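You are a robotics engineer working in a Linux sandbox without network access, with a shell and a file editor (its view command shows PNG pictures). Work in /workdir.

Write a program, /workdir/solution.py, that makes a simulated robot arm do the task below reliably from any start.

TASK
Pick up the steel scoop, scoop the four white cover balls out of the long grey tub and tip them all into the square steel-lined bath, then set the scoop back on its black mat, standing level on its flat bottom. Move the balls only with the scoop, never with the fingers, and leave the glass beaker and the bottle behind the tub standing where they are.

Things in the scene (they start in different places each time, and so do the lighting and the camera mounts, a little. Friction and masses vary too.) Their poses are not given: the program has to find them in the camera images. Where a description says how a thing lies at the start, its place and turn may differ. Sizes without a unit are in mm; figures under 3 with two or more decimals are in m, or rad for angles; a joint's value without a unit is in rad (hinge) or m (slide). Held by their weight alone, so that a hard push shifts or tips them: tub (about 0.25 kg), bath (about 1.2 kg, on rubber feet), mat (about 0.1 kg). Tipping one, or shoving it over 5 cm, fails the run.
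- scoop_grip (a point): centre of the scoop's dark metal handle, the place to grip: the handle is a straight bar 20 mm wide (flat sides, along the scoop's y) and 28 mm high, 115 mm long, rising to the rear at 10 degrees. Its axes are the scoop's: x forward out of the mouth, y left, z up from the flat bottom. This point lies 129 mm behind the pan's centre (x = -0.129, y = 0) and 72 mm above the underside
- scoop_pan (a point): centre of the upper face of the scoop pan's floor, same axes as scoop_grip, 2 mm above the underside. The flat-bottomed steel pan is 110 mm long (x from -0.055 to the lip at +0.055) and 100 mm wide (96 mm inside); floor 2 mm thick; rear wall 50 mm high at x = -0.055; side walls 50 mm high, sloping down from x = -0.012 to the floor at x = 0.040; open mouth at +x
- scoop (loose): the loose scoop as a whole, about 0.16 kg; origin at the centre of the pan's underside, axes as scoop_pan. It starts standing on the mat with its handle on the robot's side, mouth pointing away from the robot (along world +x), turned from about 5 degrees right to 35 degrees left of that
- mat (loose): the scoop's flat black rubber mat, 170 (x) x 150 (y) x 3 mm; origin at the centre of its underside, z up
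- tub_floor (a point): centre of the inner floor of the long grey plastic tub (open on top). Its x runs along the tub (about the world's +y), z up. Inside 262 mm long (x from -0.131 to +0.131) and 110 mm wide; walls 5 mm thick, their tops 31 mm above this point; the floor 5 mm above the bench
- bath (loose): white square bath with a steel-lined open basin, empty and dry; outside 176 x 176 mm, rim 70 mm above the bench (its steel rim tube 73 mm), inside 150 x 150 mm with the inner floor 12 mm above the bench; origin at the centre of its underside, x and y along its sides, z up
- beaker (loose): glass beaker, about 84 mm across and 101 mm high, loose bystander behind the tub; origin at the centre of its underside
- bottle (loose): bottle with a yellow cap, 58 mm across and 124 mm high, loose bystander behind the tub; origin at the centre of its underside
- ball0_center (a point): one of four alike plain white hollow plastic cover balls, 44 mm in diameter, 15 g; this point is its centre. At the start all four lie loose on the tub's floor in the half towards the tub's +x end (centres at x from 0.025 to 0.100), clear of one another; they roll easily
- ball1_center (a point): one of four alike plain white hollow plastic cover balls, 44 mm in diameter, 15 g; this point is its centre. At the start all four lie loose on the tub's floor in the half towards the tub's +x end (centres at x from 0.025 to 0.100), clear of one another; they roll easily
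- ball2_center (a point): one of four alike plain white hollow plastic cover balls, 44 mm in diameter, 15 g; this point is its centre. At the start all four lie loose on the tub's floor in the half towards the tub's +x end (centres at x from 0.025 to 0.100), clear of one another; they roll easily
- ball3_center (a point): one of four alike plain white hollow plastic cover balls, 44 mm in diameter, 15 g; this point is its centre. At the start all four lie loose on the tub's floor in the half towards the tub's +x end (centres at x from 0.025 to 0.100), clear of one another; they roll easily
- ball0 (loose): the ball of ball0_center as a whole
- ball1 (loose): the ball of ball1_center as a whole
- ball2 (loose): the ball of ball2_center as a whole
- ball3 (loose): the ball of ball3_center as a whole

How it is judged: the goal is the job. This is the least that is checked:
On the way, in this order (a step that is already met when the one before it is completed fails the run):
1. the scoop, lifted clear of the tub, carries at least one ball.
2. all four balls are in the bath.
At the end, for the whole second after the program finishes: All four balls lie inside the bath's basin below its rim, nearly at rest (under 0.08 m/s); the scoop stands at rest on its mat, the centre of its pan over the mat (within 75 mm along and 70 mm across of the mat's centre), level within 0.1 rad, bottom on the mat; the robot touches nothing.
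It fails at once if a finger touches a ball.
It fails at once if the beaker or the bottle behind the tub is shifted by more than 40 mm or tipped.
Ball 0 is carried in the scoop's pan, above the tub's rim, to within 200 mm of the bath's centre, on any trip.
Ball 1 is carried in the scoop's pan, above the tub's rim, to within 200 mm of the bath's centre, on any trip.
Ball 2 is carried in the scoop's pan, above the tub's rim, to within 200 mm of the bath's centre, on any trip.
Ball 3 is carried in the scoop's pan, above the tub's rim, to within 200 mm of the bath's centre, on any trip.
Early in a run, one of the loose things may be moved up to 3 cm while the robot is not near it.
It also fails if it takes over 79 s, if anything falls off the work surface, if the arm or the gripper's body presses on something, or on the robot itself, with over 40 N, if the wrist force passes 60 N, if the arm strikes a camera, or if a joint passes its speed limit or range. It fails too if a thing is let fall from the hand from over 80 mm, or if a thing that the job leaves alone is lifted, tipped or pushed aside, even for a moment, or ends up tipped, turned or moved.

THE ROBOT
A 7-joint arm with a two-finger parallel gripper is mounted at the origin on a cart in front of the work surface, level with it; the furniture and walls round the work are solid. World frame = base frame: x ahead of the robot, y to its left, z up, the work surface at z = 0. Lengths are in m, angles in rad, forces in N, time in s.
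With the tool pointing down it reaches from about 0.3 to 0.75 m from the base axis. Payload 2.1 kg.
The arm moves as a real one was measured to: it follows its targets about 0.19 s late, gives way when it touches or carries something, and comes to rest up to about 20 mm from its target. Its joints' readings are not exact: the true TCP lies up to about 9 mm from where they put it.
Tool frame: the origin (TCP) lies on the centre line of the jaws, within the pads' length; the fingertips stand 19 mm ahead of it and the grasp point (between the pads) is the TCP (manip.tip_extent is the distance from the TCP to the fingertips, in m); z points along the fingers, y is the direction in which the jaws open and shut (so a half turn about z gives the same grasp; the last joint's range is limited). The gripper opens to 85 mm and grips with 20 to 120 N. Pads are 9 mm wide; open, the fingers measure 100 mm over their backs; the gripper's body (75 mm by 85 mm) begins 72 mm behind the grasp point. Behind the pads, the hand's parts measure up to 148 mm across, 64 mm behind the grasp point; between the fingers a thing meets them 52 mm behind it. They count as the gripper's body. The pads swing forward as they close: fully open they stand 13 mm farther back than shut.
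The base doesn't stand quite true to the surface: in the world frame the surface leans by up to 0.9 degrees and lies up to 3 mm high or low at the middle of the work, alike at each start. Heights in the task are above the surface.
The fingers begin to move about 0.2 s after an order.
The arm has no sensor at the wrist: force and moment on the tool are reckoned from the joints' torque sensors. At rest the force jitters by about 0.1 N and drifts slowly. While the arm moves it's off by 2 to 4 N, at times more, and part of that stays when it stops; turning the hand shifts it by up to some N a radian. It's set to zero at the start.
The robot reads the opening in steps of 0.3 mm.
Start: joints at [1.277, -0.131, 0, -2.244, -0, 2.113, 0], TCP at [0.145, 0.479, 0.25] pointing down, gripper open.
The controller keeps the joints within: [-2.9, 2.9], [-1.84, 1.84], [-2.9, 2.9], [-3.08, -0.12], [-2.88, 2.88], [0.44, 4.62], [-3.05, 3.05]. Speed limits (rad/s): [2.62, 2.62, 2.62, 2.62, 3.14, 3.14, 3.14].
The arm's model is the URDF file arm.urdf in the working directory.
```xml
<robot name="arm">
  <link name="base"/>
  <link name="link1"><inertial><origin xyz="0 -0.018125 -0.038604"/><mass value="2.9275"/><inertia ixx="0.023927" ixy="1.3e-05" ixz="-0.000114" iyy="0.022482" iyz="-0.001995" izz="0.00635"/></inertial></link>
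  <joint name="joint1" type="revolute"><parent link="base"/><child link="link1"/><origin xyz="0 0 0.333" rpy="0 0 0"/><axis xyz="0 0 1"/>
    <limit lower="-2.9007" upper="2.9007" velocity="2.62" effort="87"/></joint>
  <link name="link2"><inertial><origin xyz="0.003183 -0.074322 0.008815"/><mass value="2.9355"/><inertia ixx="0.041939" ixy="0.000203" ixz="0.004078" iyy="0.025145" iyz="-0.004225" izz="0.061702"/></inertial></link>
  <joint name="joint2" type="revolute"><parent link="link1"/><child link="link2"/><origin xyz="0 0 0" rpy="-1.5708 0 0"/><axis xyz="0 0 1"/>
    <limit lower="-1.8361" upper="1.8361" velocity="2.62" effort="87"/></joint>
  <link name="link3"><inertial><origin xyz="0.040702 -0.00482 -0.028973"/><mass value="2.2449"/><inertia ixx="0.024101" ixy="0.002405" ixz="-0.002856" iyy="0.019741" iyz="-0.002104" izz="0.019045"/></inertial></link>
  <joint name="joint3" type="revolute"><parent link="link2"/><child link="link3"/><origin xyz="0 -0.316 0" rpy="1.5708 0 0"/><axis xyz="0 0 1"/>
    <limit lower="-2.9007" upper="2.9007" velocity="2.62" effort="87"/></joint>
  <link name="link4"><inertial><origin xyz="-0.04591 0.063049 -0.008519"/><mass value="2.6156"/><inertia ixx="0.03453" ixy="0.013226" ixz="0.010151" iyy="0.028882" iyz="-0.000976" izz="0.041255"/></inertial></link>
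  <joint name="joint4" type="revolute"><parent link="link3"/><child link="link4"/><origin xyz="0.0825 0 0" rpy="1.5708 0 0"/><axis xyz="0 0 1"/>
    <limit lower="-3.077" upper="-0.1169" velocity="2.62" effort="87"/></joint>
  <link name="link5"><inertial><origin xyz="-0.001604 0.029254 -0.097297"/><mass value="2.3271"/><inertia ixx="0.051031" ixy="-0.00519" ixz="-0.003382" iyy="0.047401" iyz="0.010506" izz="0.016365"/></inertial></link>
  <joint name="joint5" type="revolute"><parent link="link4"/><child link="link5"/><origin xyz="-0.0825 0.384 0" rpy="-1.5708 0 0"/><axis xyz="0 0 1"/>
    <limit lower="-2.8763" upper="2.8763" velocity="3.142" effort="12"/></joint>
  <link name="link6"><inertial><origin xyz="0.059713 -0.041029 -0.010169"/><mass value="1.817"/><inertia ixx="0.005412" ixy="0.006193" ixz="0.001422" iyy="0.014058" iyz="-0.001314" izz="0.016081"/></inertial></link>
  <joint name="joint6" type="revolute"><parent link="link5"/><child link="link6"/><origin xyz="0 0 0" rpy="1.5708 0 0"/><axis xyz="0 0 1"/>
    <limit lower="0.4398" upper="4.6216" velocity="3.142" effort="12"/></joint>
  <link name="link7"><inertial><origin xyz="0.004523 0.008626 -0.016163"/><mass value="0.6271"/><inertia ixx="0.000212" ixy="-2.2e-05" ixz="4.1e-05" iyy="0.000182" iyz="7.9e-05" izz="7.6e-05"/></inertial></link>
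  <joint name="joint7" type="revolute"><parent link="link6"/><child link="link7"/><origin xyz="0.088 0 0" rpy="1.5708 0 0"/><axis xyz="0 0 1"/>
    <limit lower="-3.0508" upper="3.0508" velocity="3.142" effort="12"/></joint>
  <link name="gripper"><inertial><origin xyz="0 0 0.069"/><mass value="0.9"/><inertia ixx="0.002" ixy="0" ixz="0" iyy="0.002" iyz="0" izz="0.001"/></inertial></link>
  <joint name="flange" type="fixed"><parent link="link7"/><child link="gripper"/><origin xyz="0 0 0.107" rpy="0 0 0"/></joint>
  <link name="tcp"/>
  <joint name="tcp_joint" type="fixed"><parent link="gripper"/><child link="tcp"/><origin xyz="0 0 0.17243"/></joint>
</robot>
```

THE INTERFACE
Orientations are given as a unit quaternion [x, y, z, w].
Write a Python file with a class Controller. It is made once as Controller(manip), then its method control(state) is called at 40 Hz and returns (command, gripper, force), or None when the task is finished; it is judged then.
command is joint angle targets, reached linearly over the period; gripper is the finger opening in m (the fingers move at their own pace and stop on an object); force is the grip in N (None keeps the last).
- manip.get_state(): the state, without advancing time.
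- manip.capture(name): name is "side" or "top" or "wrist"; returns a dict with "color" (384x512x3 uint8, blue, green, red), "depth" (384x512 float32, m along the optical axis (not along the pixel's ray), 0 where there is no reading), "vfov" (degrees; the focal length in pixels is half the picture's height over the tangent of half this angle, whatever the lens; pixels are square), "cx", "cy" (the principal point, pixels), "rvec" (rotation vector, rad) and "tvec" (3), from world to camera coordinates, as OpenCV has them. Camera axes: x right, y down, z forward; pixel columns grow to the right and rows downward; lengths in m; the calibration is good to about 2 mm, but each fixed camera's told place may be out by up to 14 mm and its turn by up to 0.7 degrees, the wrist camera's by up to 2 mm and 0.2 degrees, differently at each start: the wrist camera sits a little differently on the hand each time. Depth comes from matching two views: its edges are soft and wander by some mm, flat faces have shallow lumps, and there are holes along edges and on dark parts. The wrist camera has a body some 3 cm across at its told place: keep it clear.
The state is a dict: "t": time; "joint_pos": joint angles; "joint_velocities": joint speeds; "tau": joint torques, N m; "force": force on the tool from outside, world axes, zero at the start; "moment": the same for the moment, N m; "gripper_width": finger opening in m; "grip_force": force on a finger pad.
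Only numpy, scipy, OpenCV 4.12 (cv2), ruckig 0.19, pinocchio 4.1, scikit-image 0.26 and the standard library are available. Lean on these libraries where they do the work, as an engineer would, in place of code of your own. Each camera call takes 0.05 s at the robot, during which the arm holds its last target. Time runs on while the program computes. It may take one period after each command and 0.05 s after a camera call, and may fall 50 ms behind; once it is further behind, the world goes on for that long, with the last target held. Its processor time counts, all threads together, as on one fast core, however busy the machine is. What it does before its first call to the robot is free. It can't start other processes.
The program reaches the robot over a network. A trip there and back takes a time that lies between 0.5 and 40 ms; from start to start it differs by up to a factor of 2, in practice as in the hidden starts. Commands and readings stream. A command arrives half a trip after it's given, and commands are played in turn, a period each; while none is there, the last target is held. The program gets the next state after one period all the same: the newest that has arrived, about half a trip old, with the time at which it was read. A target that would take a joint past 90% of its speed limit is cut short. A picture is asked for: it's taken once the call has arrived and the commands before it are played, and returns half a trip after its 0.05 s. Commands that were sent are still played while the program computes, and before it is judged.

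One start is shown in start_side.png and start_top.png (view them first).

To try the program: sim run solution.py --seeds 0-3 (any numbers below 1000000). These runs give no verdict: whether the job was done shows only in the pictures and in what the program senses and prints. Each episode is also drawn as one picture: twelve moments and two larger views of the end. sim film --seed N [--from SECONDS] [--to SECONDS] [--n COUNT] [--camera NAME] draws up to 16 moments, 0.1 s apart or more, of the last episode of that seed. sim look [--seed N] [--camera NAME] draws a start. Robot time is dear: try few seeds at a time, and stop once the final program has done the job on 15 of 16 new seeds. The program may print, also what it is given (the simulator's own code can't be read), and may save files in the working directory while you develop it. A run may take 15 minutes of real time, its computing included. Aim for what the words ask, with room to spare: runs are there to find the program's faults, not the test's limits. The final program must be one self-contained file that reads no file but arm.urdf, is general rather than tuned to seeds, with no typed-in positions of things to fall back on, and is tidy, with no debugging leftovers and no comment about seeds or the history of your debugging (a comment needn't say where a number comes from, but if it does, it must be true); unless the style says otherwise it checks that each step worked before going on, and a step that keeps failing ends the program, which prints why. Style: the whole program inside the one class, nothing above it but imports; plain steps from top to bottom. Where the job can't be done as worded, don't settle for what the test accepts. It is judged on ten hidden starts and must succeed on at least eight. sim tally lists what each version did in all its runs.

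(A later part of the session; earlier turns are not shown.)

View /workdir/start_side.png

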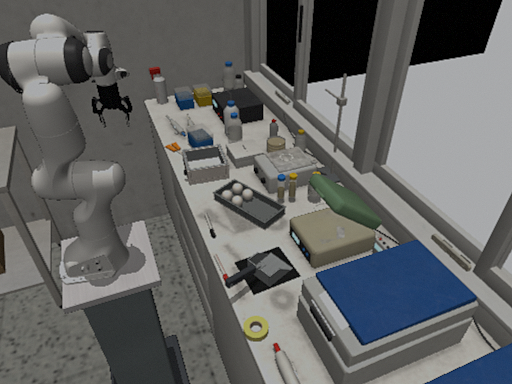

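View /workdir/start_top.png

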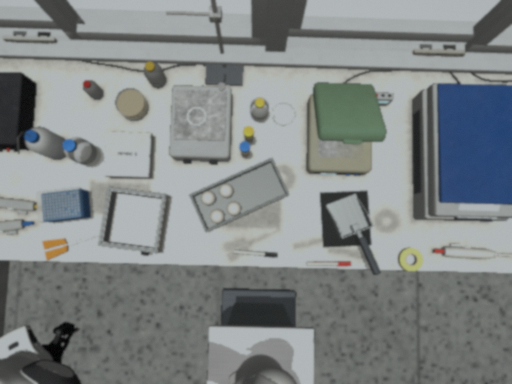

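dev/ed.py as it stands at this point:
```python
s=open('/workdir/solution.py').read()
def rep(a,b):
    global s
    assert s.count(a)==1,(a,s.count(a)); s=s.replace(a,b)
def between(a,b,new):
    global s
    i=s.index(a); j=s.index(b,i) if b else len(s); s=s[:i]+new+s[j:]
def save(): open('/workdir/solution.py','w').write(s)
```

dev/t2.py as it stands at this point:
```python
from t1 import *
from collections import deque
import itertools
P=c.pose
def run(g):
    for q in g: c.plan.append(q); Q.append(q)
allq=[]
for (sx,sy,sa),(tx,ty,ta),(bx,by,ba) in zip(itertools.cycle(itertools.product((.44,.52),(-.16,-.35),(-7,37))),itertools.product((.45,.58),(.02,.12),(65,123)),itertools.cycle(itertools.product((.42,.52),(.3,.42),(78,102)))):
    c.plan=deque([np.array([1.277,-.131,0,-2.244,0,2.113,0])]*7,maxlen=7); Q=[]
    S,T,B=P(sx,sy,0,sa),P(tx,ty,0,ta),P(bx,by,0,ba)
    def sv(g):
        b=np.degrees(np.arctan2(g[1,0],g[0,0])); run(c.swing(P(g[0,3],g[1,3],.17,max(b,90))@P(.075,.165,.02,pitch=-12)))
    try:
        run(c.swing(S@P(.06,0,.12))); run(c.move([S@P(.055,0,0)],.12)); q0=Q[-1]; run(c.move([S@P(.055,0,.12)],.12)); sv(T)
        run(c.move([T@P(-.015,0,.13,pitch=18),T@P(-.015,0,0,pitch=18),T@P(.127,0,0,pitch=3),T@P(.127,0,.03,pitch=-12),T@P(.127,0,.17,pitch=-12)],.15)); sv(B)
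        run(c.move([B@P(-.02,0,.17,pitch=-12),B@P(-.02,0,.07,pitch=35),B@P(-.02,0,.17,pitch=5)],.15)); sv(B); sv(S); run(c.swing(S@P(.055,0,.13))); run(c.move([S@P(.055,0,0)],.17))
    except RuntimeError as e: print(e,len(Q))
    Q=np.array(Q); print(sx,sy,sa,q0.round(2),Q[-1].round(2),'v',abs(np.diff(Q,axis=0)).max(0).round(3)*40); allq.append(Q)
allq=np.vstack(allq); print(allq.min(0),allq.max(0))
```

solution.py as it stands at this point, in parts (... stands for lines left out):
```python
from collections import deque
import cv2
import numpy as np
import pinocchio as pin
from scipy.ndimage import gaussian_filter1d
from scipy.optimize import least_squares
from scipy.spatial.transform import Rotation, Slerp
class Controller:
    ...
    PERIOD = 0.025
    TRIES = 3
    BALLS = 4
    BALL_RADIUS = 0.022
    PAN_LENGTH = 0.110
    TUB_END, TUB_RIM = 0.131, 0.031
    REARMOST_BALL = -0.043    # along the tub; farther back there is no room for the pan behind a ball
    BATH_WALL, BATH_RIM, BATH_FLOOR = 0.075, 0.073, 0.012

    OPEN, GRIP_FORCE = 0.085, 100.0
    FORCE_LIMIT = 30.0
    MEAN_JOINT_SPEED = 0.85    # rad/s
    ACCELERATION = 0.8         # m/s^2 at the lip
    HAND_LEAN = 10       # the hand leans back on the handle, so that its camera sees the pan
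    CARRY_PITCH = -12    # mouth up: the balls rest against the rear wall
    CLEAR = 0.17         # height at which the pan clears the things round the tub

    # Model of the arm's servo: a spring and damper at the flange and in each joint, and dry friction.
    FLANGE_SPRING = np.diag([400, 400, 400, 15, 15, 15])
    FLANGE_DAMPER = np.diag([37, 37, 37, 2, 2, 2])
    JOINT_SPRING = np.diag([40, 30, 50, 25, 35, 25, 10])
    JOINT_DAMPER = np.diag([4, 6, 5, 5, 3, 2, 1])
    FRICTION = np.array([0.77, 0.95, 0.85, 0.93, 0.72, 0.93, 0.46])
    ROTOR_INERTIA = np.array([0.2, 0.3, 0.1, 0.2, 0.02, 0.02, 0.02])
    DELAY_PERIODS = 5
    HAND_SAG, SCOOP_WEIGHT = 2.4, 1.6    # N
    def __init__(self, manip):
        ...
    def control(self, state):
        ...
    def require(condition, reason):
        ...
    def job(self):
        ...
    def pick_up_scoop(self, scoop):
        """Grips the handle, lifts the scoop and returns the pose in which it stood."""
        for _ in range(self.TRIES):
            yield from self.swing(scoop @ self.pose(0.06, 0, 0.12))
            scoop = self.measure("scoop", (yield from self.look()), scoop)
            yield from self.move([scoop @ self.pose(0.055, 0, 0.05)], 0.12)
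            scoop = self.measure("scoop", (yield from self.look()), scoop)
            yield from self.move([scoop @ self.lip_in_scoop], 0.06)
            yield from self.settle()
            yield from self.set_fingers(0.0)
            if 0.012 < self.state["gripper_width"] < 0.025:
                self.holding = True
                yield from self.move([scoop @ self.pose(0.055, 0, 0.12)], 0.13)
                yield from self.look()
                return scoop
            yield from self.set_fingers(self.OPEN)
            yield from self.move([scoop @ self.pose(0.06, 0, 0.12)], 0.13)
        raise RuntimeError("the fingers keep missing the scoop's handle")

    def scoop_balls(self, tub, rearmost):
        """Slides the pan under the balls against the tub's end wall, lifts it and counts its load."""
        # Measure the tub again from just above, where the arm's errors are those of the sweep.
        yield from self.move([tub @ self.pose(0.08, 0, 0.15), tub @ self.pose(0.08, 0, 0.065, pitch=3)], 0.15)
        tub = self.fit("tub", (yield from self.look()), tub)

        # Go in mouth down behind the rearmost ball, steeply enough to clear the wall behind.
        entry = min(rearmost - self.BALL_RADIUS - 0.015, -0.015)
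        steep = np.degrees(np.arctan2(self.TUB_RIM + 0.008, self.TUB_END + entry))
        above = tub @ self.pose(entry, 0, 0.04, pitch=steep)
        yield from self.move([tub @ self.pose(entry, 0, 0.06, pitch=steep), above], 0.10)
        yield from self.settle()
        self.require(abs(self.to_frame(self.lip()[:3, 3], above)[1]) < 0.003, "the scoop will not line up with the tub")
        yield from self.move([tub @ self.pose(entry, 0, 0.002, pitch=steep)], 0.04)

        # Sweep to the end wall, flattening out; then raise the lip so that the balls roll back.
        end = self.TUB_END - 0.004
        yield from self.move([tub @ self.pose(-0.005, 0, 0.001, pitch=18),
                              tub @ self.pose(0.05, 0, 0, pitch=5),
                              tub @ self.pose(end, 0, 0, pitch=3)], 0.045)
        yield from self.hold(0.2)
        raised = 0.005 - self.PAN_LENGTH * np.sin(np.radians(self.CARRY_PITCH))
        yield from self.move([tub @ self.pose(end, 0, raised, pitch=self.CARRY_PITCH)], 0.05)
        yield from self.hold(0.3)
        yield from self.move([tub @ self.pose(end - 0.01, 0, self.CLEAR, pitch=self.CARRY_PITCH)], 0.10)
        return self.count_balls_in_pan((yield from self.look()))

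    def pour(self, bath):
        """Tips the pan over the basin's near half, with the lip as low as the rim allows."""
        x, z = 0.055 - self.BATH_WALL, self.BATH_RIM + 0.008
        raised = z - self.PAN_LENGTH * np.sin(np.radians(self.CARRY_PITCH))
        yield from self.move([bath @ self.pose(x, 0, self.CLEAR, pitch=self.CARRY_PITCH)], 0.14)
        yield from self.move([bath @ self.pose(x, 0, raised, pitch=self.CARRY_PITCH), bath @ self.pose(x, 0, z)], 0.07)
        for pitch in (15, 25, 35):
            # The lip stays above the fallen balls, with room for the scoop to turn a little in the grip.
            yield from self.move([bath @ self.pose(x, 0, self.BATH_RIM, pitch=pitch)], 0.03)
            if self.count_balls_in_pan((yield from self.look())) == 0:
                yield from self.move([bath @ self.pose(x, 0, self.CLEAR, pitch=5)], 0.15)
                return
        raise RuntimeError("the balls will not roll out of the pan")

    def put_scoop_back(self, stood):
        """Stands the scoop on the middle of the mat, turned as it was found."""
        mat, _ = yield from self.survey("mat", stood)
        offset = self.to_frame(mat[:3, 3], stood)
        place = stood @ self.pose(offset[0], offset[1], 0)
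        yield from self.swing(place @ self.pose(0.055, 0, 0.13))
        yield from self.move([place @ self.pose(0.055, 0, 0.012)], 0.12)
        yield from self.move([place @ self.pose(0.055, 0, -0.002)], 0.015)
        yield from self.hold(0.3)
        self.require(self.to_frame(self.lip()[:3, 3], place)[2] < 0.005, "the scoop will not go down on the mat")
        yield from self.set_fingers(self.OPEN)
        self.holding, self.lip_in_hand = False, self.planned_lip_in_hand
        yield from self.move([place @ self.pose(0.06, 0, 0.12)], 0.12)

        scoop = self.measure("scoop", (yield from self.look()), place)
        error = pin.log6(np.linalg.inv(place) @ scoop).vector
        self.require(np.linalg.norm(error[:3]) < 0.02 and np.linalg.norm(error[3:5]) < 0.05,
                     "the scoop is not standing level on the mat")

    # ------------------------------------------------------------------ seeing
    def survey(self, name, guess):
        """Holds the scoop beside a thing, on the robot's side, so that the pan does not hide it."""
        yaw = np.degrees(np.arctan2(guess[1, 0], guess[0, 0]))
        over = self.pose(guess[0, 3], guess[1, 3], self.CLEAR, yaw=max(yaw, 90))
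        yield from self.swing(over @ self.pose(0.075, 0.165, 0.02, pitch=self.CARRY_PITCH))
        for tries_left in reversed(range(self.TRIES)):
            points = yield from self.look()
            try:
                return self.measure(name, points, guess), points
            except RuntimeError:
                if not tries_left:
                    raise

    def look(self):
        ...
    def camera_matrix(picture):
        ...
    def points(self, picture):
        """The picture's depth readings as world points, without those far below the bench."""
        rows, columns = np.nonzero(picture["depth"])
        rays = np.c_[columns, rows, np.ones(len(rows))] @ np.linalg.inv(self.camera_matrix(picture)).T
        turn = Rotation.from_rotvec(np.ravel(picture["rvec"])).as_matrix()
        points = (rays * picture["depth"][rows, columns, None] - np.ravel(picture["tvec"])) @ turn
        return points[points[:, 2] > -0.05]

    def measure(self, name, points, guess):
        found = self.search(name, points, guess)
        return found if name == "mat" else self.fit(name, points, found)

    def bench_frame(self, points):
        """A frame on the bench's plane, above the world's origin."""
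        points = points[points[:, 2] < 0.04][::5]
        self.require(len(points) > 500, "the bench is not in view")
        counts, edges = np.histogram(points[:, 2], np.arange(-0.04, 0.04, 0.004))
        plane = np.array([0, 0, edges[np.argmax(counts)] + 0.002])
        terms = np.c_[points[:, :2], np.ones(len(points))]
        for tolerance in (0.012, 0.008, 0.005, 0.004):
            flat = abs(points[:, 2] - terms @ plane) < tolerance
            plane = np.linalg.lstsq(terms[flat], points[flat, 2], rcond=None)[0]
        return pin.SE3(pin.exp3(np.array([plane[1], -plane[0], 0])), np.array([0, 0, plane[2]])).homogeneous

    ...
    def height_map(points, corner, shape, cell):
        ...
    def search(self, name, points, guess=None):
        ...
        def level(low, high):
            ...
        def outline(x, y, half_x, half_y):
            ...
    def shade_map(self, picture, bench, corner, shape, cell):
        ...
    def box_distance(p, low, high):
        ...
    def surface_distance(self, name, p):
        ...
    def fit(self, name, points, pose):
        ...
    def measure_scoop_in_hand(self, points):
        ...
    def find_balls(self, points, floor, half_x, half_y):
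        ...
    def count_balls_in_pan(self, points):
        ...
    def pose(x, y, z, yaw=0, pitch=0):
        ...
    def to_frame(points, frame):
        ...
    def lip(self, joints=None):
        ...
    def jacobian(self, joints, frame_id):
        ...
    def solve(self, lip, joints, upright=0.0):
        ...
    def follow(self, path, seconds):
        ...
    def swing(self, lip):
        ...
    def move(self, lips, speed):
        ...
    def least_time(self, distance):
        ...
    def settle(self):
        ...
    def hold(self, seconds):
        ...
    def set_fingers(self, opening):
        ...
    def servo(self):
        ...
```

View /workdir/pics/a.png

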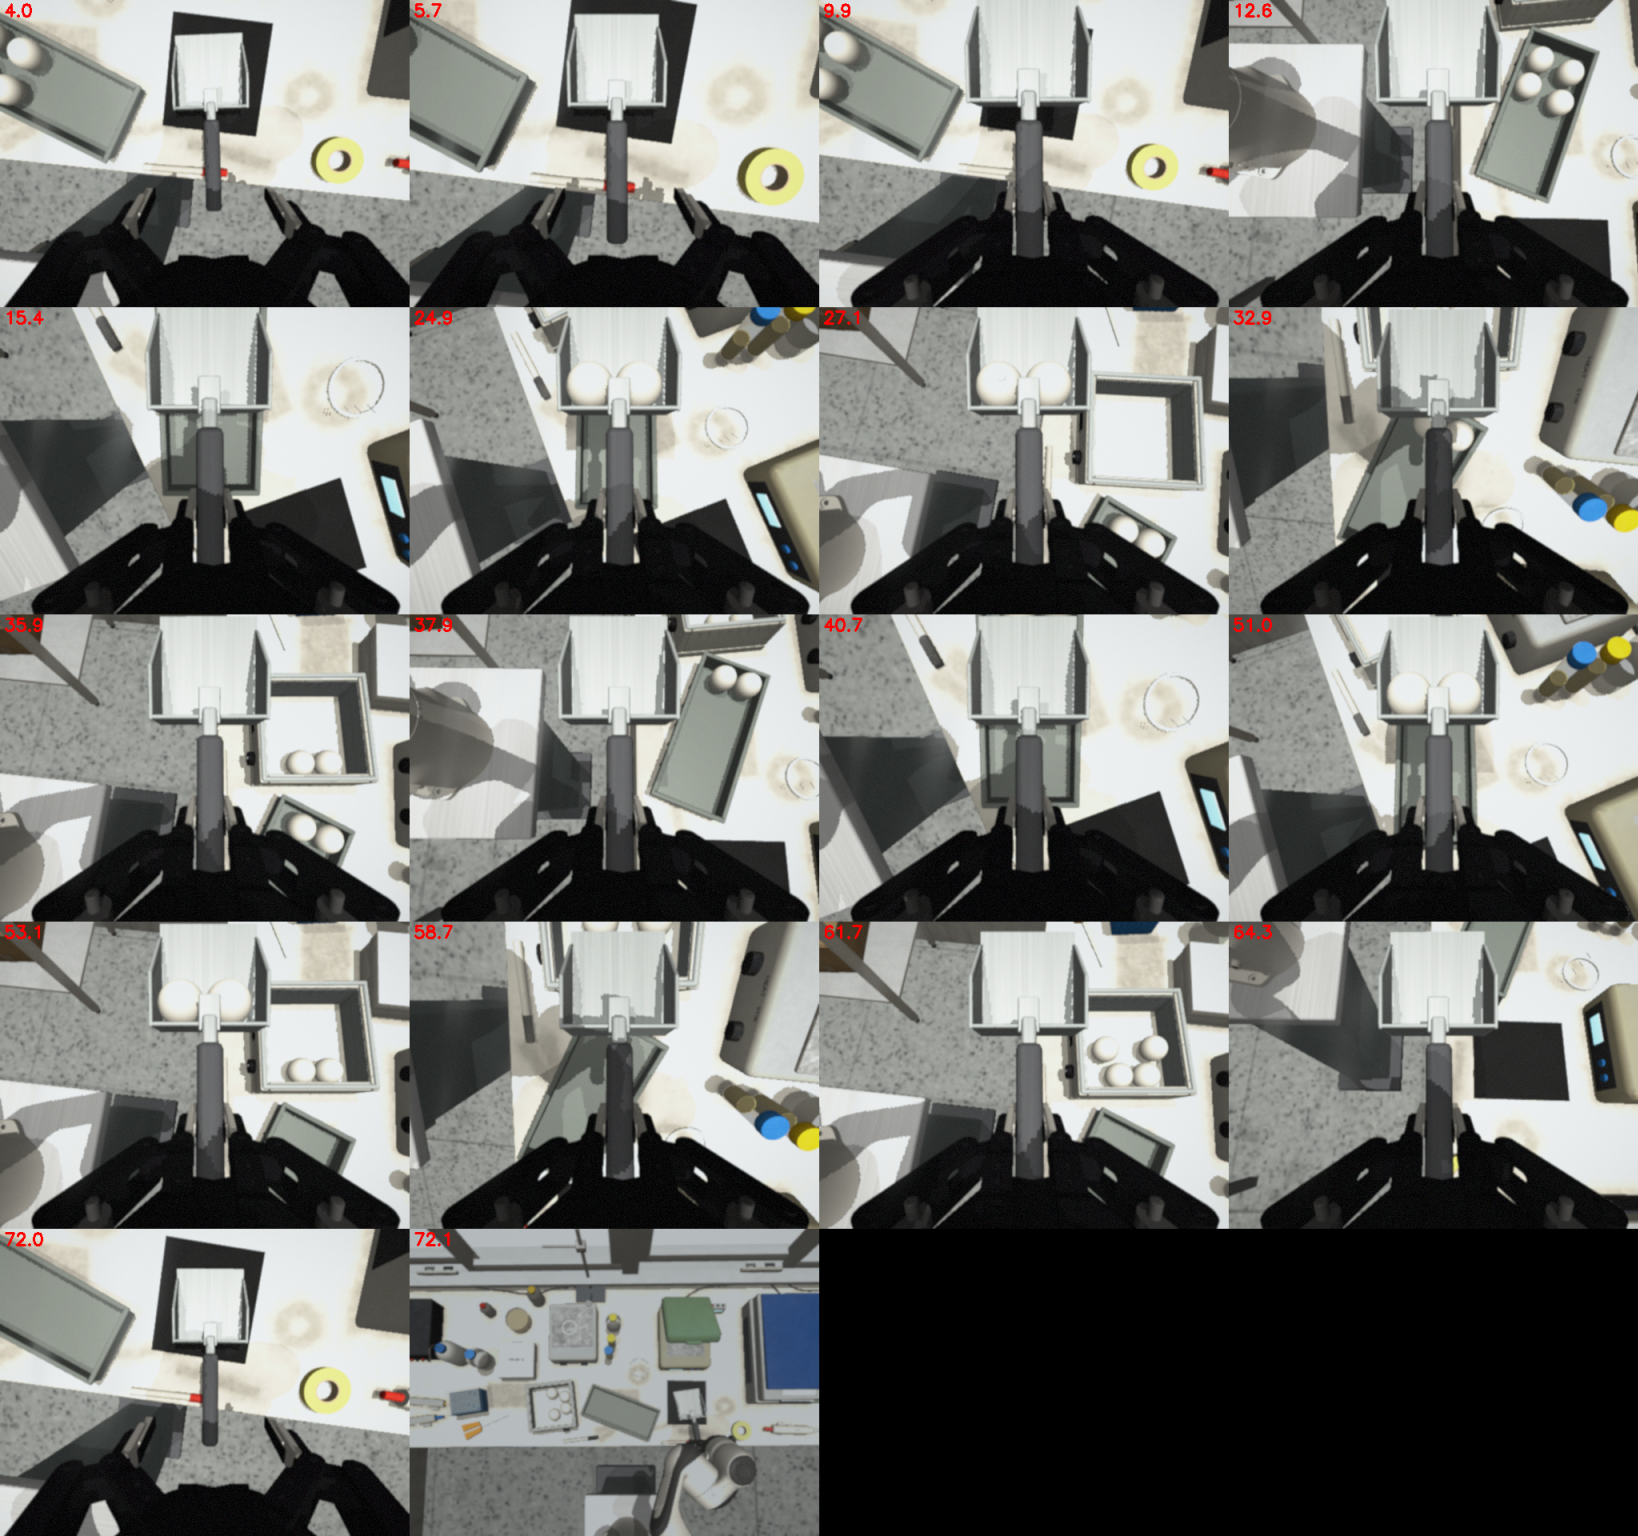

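```bash
cd /workdir/dev; python - <<'E'
from ed import *
s0=None
import ed
ed.s=ed.s.replace('''scoop = self.measure("scoop", (yield from self.look()), scoop)''','''scoop, _ = yield from self.locate("scoop", scoop)''')
rep('''scoop = self.measure("scoop", (yield from self.look()), place)''','''scoop, _ = yield from self.locate("scoop", place)''')
between("        yield from self.swing(over @","    def look(",'''        yield from self.swing(over @ self.pose(0.075, 0.17, 0.02, pitch=self.CARRY_PITCH))
        return (yield from self.locate(name, guess))

    def locate(self, name, guess):
        """Measures a thing with the wrist camera; returns its pose and the points seen."""
        for tries_left in reversed(range(self.TRIES)):
            try:
                points = yield from self.look()
                pose = self.search(name, points, guess)
                if name != "mat":
                    pose = self.fit(name, points, pose)
                return pose, points
            except RuntimeError:
                if not tries_left:
                    raise

''')
between("    def measure(self","    def bench_frame","")
rep("with the lip as low as the rim allows.","with the lip at about the height of the rim.")
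rep("            # The lip stays above the fallen balls, with room for the scoop to turn a little in the grip.\n","")
rep('''        self.require(abs(self.to_frame(self.lip()[:3, 3], above)[1]) < 0.003, "the scoop will not line up with the tub")
''','''        sideways = self.to_frame(self.lip()[:3, 3], above)[1]
        self.require(abs(sideways) < 0.003, "the scoop will not line up with the tub")
''')
between("    OPEN, GRIP_FORCE","    # Model of",'''    OPEN, GRIP_FORCE = 0.085, 100.0
    FORCE_LIMIT = 30.0         # N
    MEAN_JOINT_SPEED = 0.85    # rad/s
    ACCELERATION = 0.8         # m/s^2 at the lip
    HAND_LEAN = 10             # the hand leans back on the handle, so that its camera sees the pan
    CARRY_PITCH = -12          # mouth up: the balls rest against the rear wall
    CLEAR = 0.17               # lip height at which the pan clears the things round the tub

''')
save()
E
sed -i 's/P(.075,.165,.02/P(.075,.17,.02/' t2.py; python t2.py | tail -1; cd ..; sim run solution.py --seeds 100-103
cat > dev/ends.py <<'E'
import sys,glob,cv2,numpy as np,os
ims=[]
for s in sys.argv[1:]:
    im=cv2.imread(max(glob.glob(f'/workdir/pics/film_*_{s}.png'),key=os.path.getmtime))
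    a=cv2.resize(im[0:225,0:300][70:190,90:250],(400,300)); b=cv2.resize(im[450:675,900:1200][70:190,90:250],(400,300))
    r=np.hstack([a,im[675:975,130:480],im[730:1030,680:1160]]); cv2.putText(r,s,(5,25),0,.8,(0,0,255),2); ims.append(r)
cv2.imwrite('/workdir/pics/a.png',np.vstack(ims))
E
python dev/ends.py 100 101 102 103
```

View /workdir/pics/a.png

```text
[-1.1398 -0.9246 -0.3193 -3.0396 -0.4113  1.6484  0.    ] [ 1.277   0.6396  0.5342 -1.539   0.9649  2.9251  2.8511]
seed 100: ran (48.63 s, 3.14 s of it while the program computed)
  peaks (forces smoothed over 0.04 s; joint_speed as a share of its limit): {'wrist_N': 4.42, 'joint_speed': 0.52}
  printed:
    The scoop carries 4 ball(s).
    The bath holds 4 ball(s).
    Done at 47.1 s.
seed 101: ran (47.51 s, 3.23 s of it while the program computed)
  peaks (forces smoothed over 0.04 s; joint_speed as a share of its limit): {'wrist_N': 4.78, 'joint_speed': 0.6}
  printed:
    The scoop carries 4 ball(s).
    The bath holds 4 ball(s).
    Done at 45.9 s.
seed 102: ran (47.35 s, 3.1 s of it while the program computed)
  peaks (forces smoothed over 0.04 s; joint_speed as a share of its limit): {'wrist_N': 4.9, 'joint_speed': 0.58}
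  printed:
    The scoop carries 4 ball(s).
    The bath holds 4 ball(s).
    Done at 45.8 s.
seed 103: ran (48.53 s, 3.06 s of it while the program computed)
  peaks (forces smoothed over 0.04 s; joint_speed as a share of its limit): {'wrist_N': 4.46, 'joint_speed': 0.52}
  printed:
    The scoop carries 4 ball(s).
    The bath holds 4 ball(s).
    Done at 47.0 s.
seed 100 drawn, picture: /workdir/pics/film_27_100.png
seed 101 drawn, picture: /workdir/pics/film_27_101.png
seed 102 drawn, picture: /workdir/pics/film_27_102.png
seed 103 drawn, picture: /workdir/pics/film_27_103.png
4 run
```

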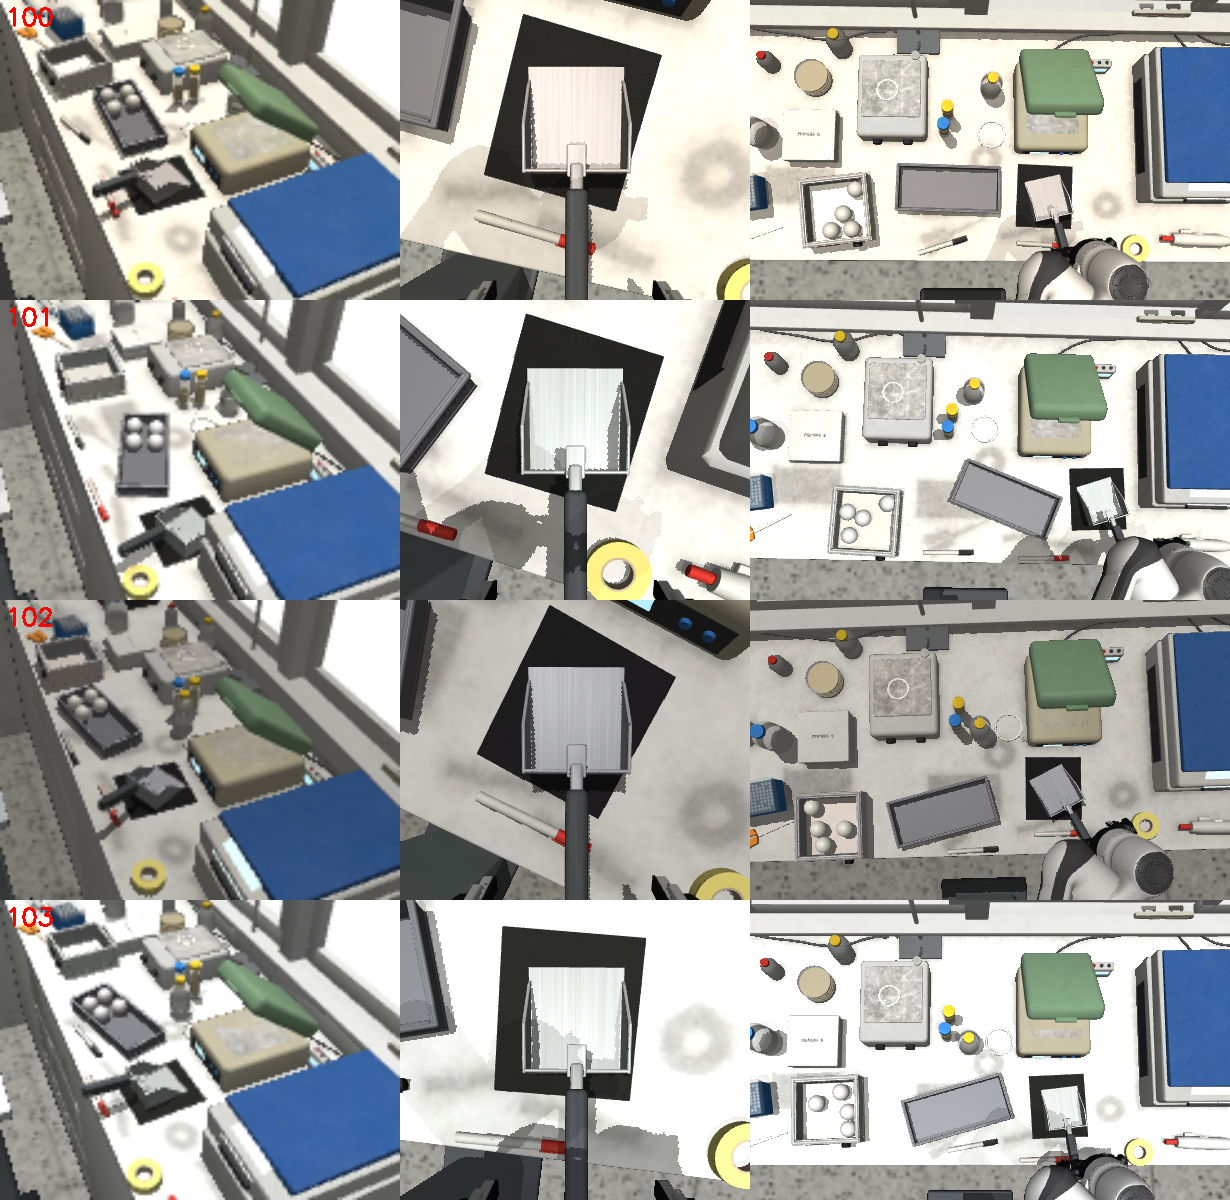

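```bash
cd /workdir; sim run solution.py --seeds 104-109 | grep -v drawn; python dev/ends.py 104 105 106 107 108 109
```

View /workdir/pics/a.png

```text
seed 104: ran (48.63 s, 3.02 s of it while the program computed)
  peaks (forces smoothed over 0.04 s; joint_speed as a share of its limit): {'wrist_N': 4.57, 'joint_speed': 0.61}
  printed:
    The scoop carries 4 ball(s).
    The bath holds 4 ball(s).
    Done at 47.1 s.
seed 105: ran (46.93 s, 3.06 s of it while the program computed)
  peaks (forces smoothed over 0.04 s; joint_speed as a share of its limit): {'wrist_N': 4.65, 'joint_speed': 0.61}
  printed:
    The scoop carries 4 ball(s).
    The bath holds 4 ball(s).
    Done at 45.4 s.
seed 106: ran (48.88 s, 3.07 s of it while the program computed)
  peaks (forces smoothed over 0.04 s; joint_speed as a share of its limit): {'wrist_N': 4.58, 'joint_speed': 0.51}
  printed:
    The scoop carries 4 ball(s).
    The bath holds 4 ball(s).
    Done at 47.3 s.
seed 107: ran (46.37 s, 2.97 s of it while the program computed)
  peaks (forces smoothed over 0.04 s; joint_speed as a share of its limit): {'wrist_N': 4.96, 'joint_speed': 0.6}
  printed:
    The scoop carries 4 ball(s).
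    The bath holds 4 ball(s).
    Done at 44.8 s.
seed 108: ran (48.53 s, 3.13 s of it while the program computed)
  peaks (forces smoothed over 0.04 s; joint_speed as a share of its limit): {'wrist_N': 5.12, 'joint_speed': 0.61}
  printed:
    The scoop carries 4 ball(s).
    The bath holds 4 ball(s).
    Done at 46.9 s.
seed 109: ran (47.23 s, 3.03 s of it while the program computed)
  peaks (forces smoothed over 0.04 s; joint_speed as a share of its limit): {'wrist_N': 4.3, 'joint_speed': 0.6}
  printed:
    The scoop carries 4 ball(s).
    The bath holds 4 ball(s).
    Done at 45.7 s.
6 run
```

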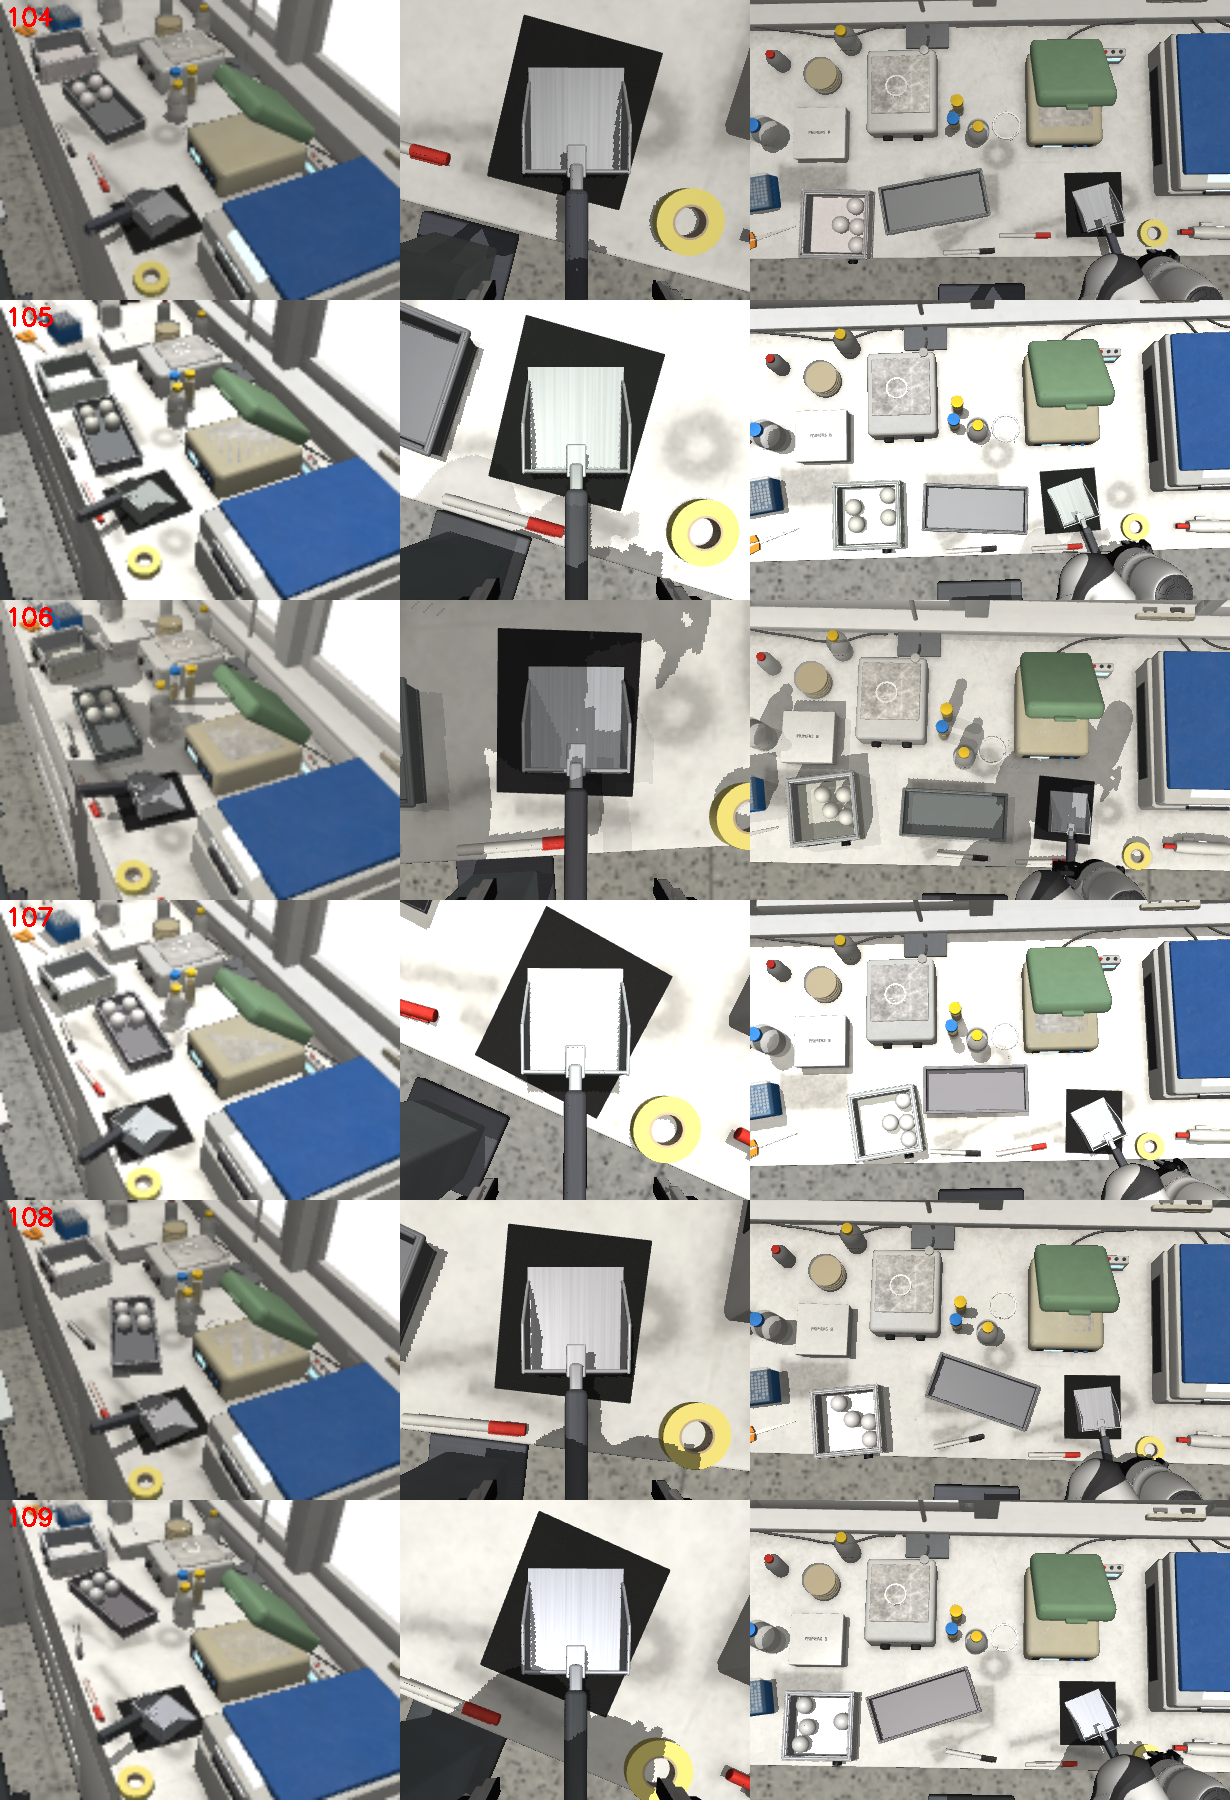

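```bash
cd /workdir; sim run solution.py --seeds 110-115 | grep -v drawn; python dev/ends.py 110 111 112 113 114 115; sim tally; awk 'length>120' solution.py; grep -n "measure(" solution.py
```

View /workdir/pics/a.png

```text
seed 110: ran (48.4 s, 3.07 s of it while the program computed)
  peaks (forces smoothed over 0.04 s; joint_speed as a share of its limit): {'wrist_N': 4.66, 'joint_speed': 0.53}
  printed:
    The scoop carries 4 ball(s).
    The bath holds 4 ball(s).
    Done at 46.9 s.
seed 111: ran (46.88 s, 3.11 s of it while the program computed)
  peaks (forces smoothed over 0.04 s; joint_speed as a share of its limit): {'wrist_N': 4.47, 'joint_speed': 0.61}
  printed:
    The scoop carries 4 ball(s).
    The bath holds 4 ball(s).
    Done at 45.3 s.
seed 112: ran (47.66 s, 3.11 s of it while the program computed)
  peaks (forces smoothed over 0.04 s; joint_speed as a share of its limit): {'wrist_N': 4.16, 'joint_speed': 0.61}
  printed:
    The scoop carries 4 ball(s).
    The bath holds 4 ball(s).
    Done at 46.1 s.
seed 113: ran (47.9 s, 3.15 s of it while the program computed)
  peaks (forces smoothed over 0.04 s; joint_speed as a share of its limit): {'wrist_N': 4.86, 'joint_speed': 0.59}
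  printed:
    The scoop carries 4 ball(s).
    The bath holds 4 ball(s).
    Done at 46.3 s.
seed 114: ran (47.39 s, 3.08 s of it while the program computed)
  peaks (forces smoothed over 0.04 s; joint_speed as a share of its limit): {'wrist_N': 4.37, 'joint_speed': 0.61}
  printed:
    The scoop carries 4 ball(s).
    The bath holds 4 ball(s).
    Done at 45.8 s.
seed 115: ran (47.75 s, 2.99 s of it while the program computed)
  peaks (forces smoothed over 0.04 s; joint_speed as a share of its limit): {'wrist_N': 4.52, 'joint_speed': 0.61}
  printed:
    The scoop carries 4 ball(s).
    The bath holds 4 ball(s).
    Done at 46.2 s.
6 run
versions 1-1: 8 runs
version 2, dev/look.py: 2 runs, on seeds 1-2; peak wrist force 1 N, highest fall 0 mm, largest shift of a thing to be left alone 0 mm
version 3, dev/dbg.py: 1 runs, on seeds 1; peak wrist force 0 N, highest fall 0 mm, largest shift of a thing to be left alone 0 mm
version 4, dev/dbg.py: 1 runs, on seeds 1; peak wrist force 4 N, highest fall 0 mm, largest shift of a thing to be left alone 0 mm
version 5, dev/dbg.py: 1 runs, on seeds 1; peak wrist force 1 N, highest fall 0 mm, largest shift of a thing to be left alone 0 mm
version 6, dev/dbg.py: 1 runs, on seeds 1; peak wrist force 4 N, highest fall 27 mm, largest shift of a thing to be left alone 0 mm
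version 7, dev/dbg.py: 1 runs, on seeds 1; peak wrist force 10 N, highest fall 0 mm, largest shift of a thing to be left alone 0 mm
version 8, dev/dbg.py: 4 runs, on seeds 2-5; peak wrist force 5 N, highest fall 26 mm, largest shift of a thing to be left alone 0 mm
version 9, dev/dbg.py: 1 runs, on seeds 2; peak wrist force 4 N, highest fall 0 mm, largest shift of a thing to be left alone 0 mm
version 10, dev/dbg.py: 1 runs, on seeds 2; peak wrist force 4 N, highest fall 29 mm, largest shift of a thing to be left alone 0 mm
version 11, dev/dbg2.py: 1 runs, on seeds 2; peak wrist force 7 N, highest fall 29 mm, largest shift of a thing to be left alone 0 mm
version 12, dev/dbg.py: 1 runs, on seeds 36; peak wrist force 5 N, highest fall 36 mm, largest shift of a thing to be left alone 1 mm
version 13, solution.py as it stands: 16 runs, on seeds 100-115; peak wrist force 5 N, highest fall 43 mm, largest shift of a thing to be left alone 0 mm
```

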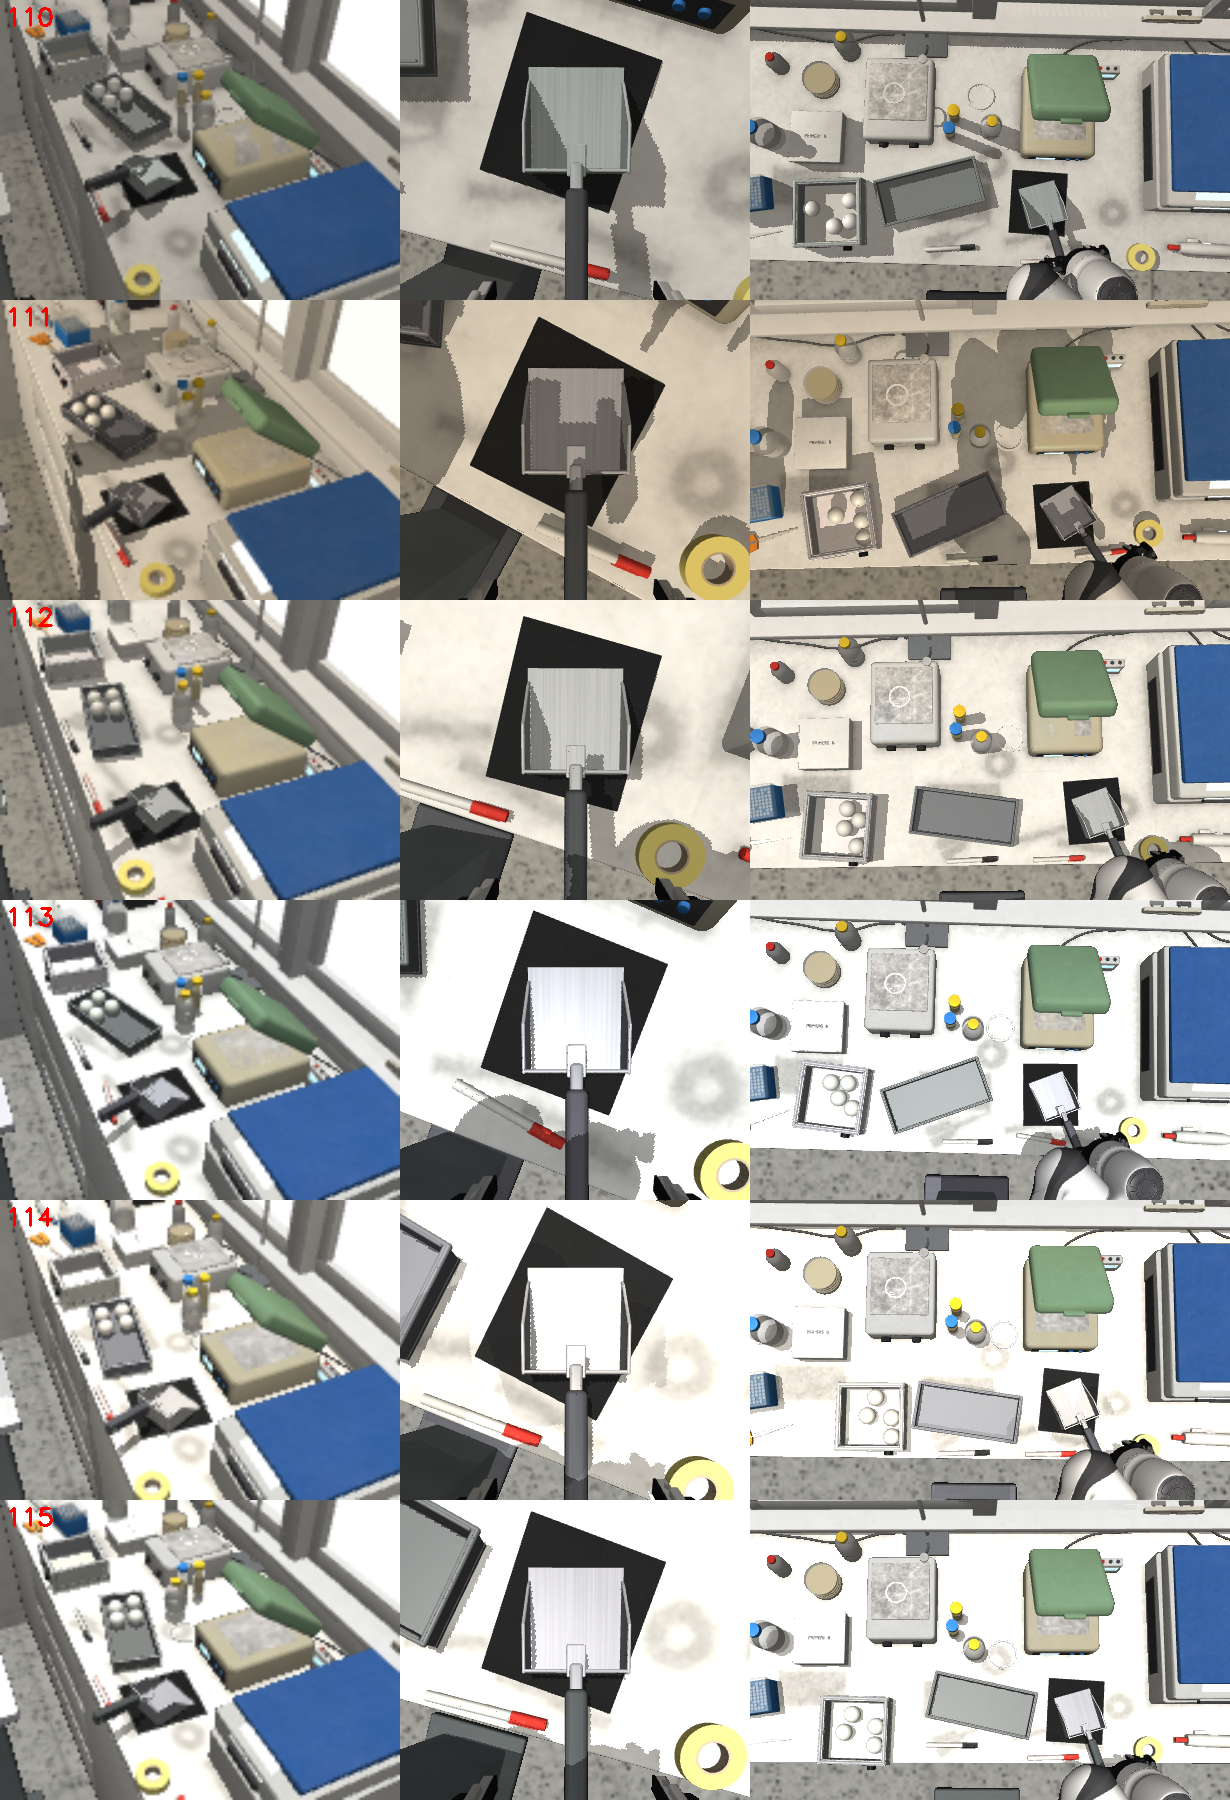

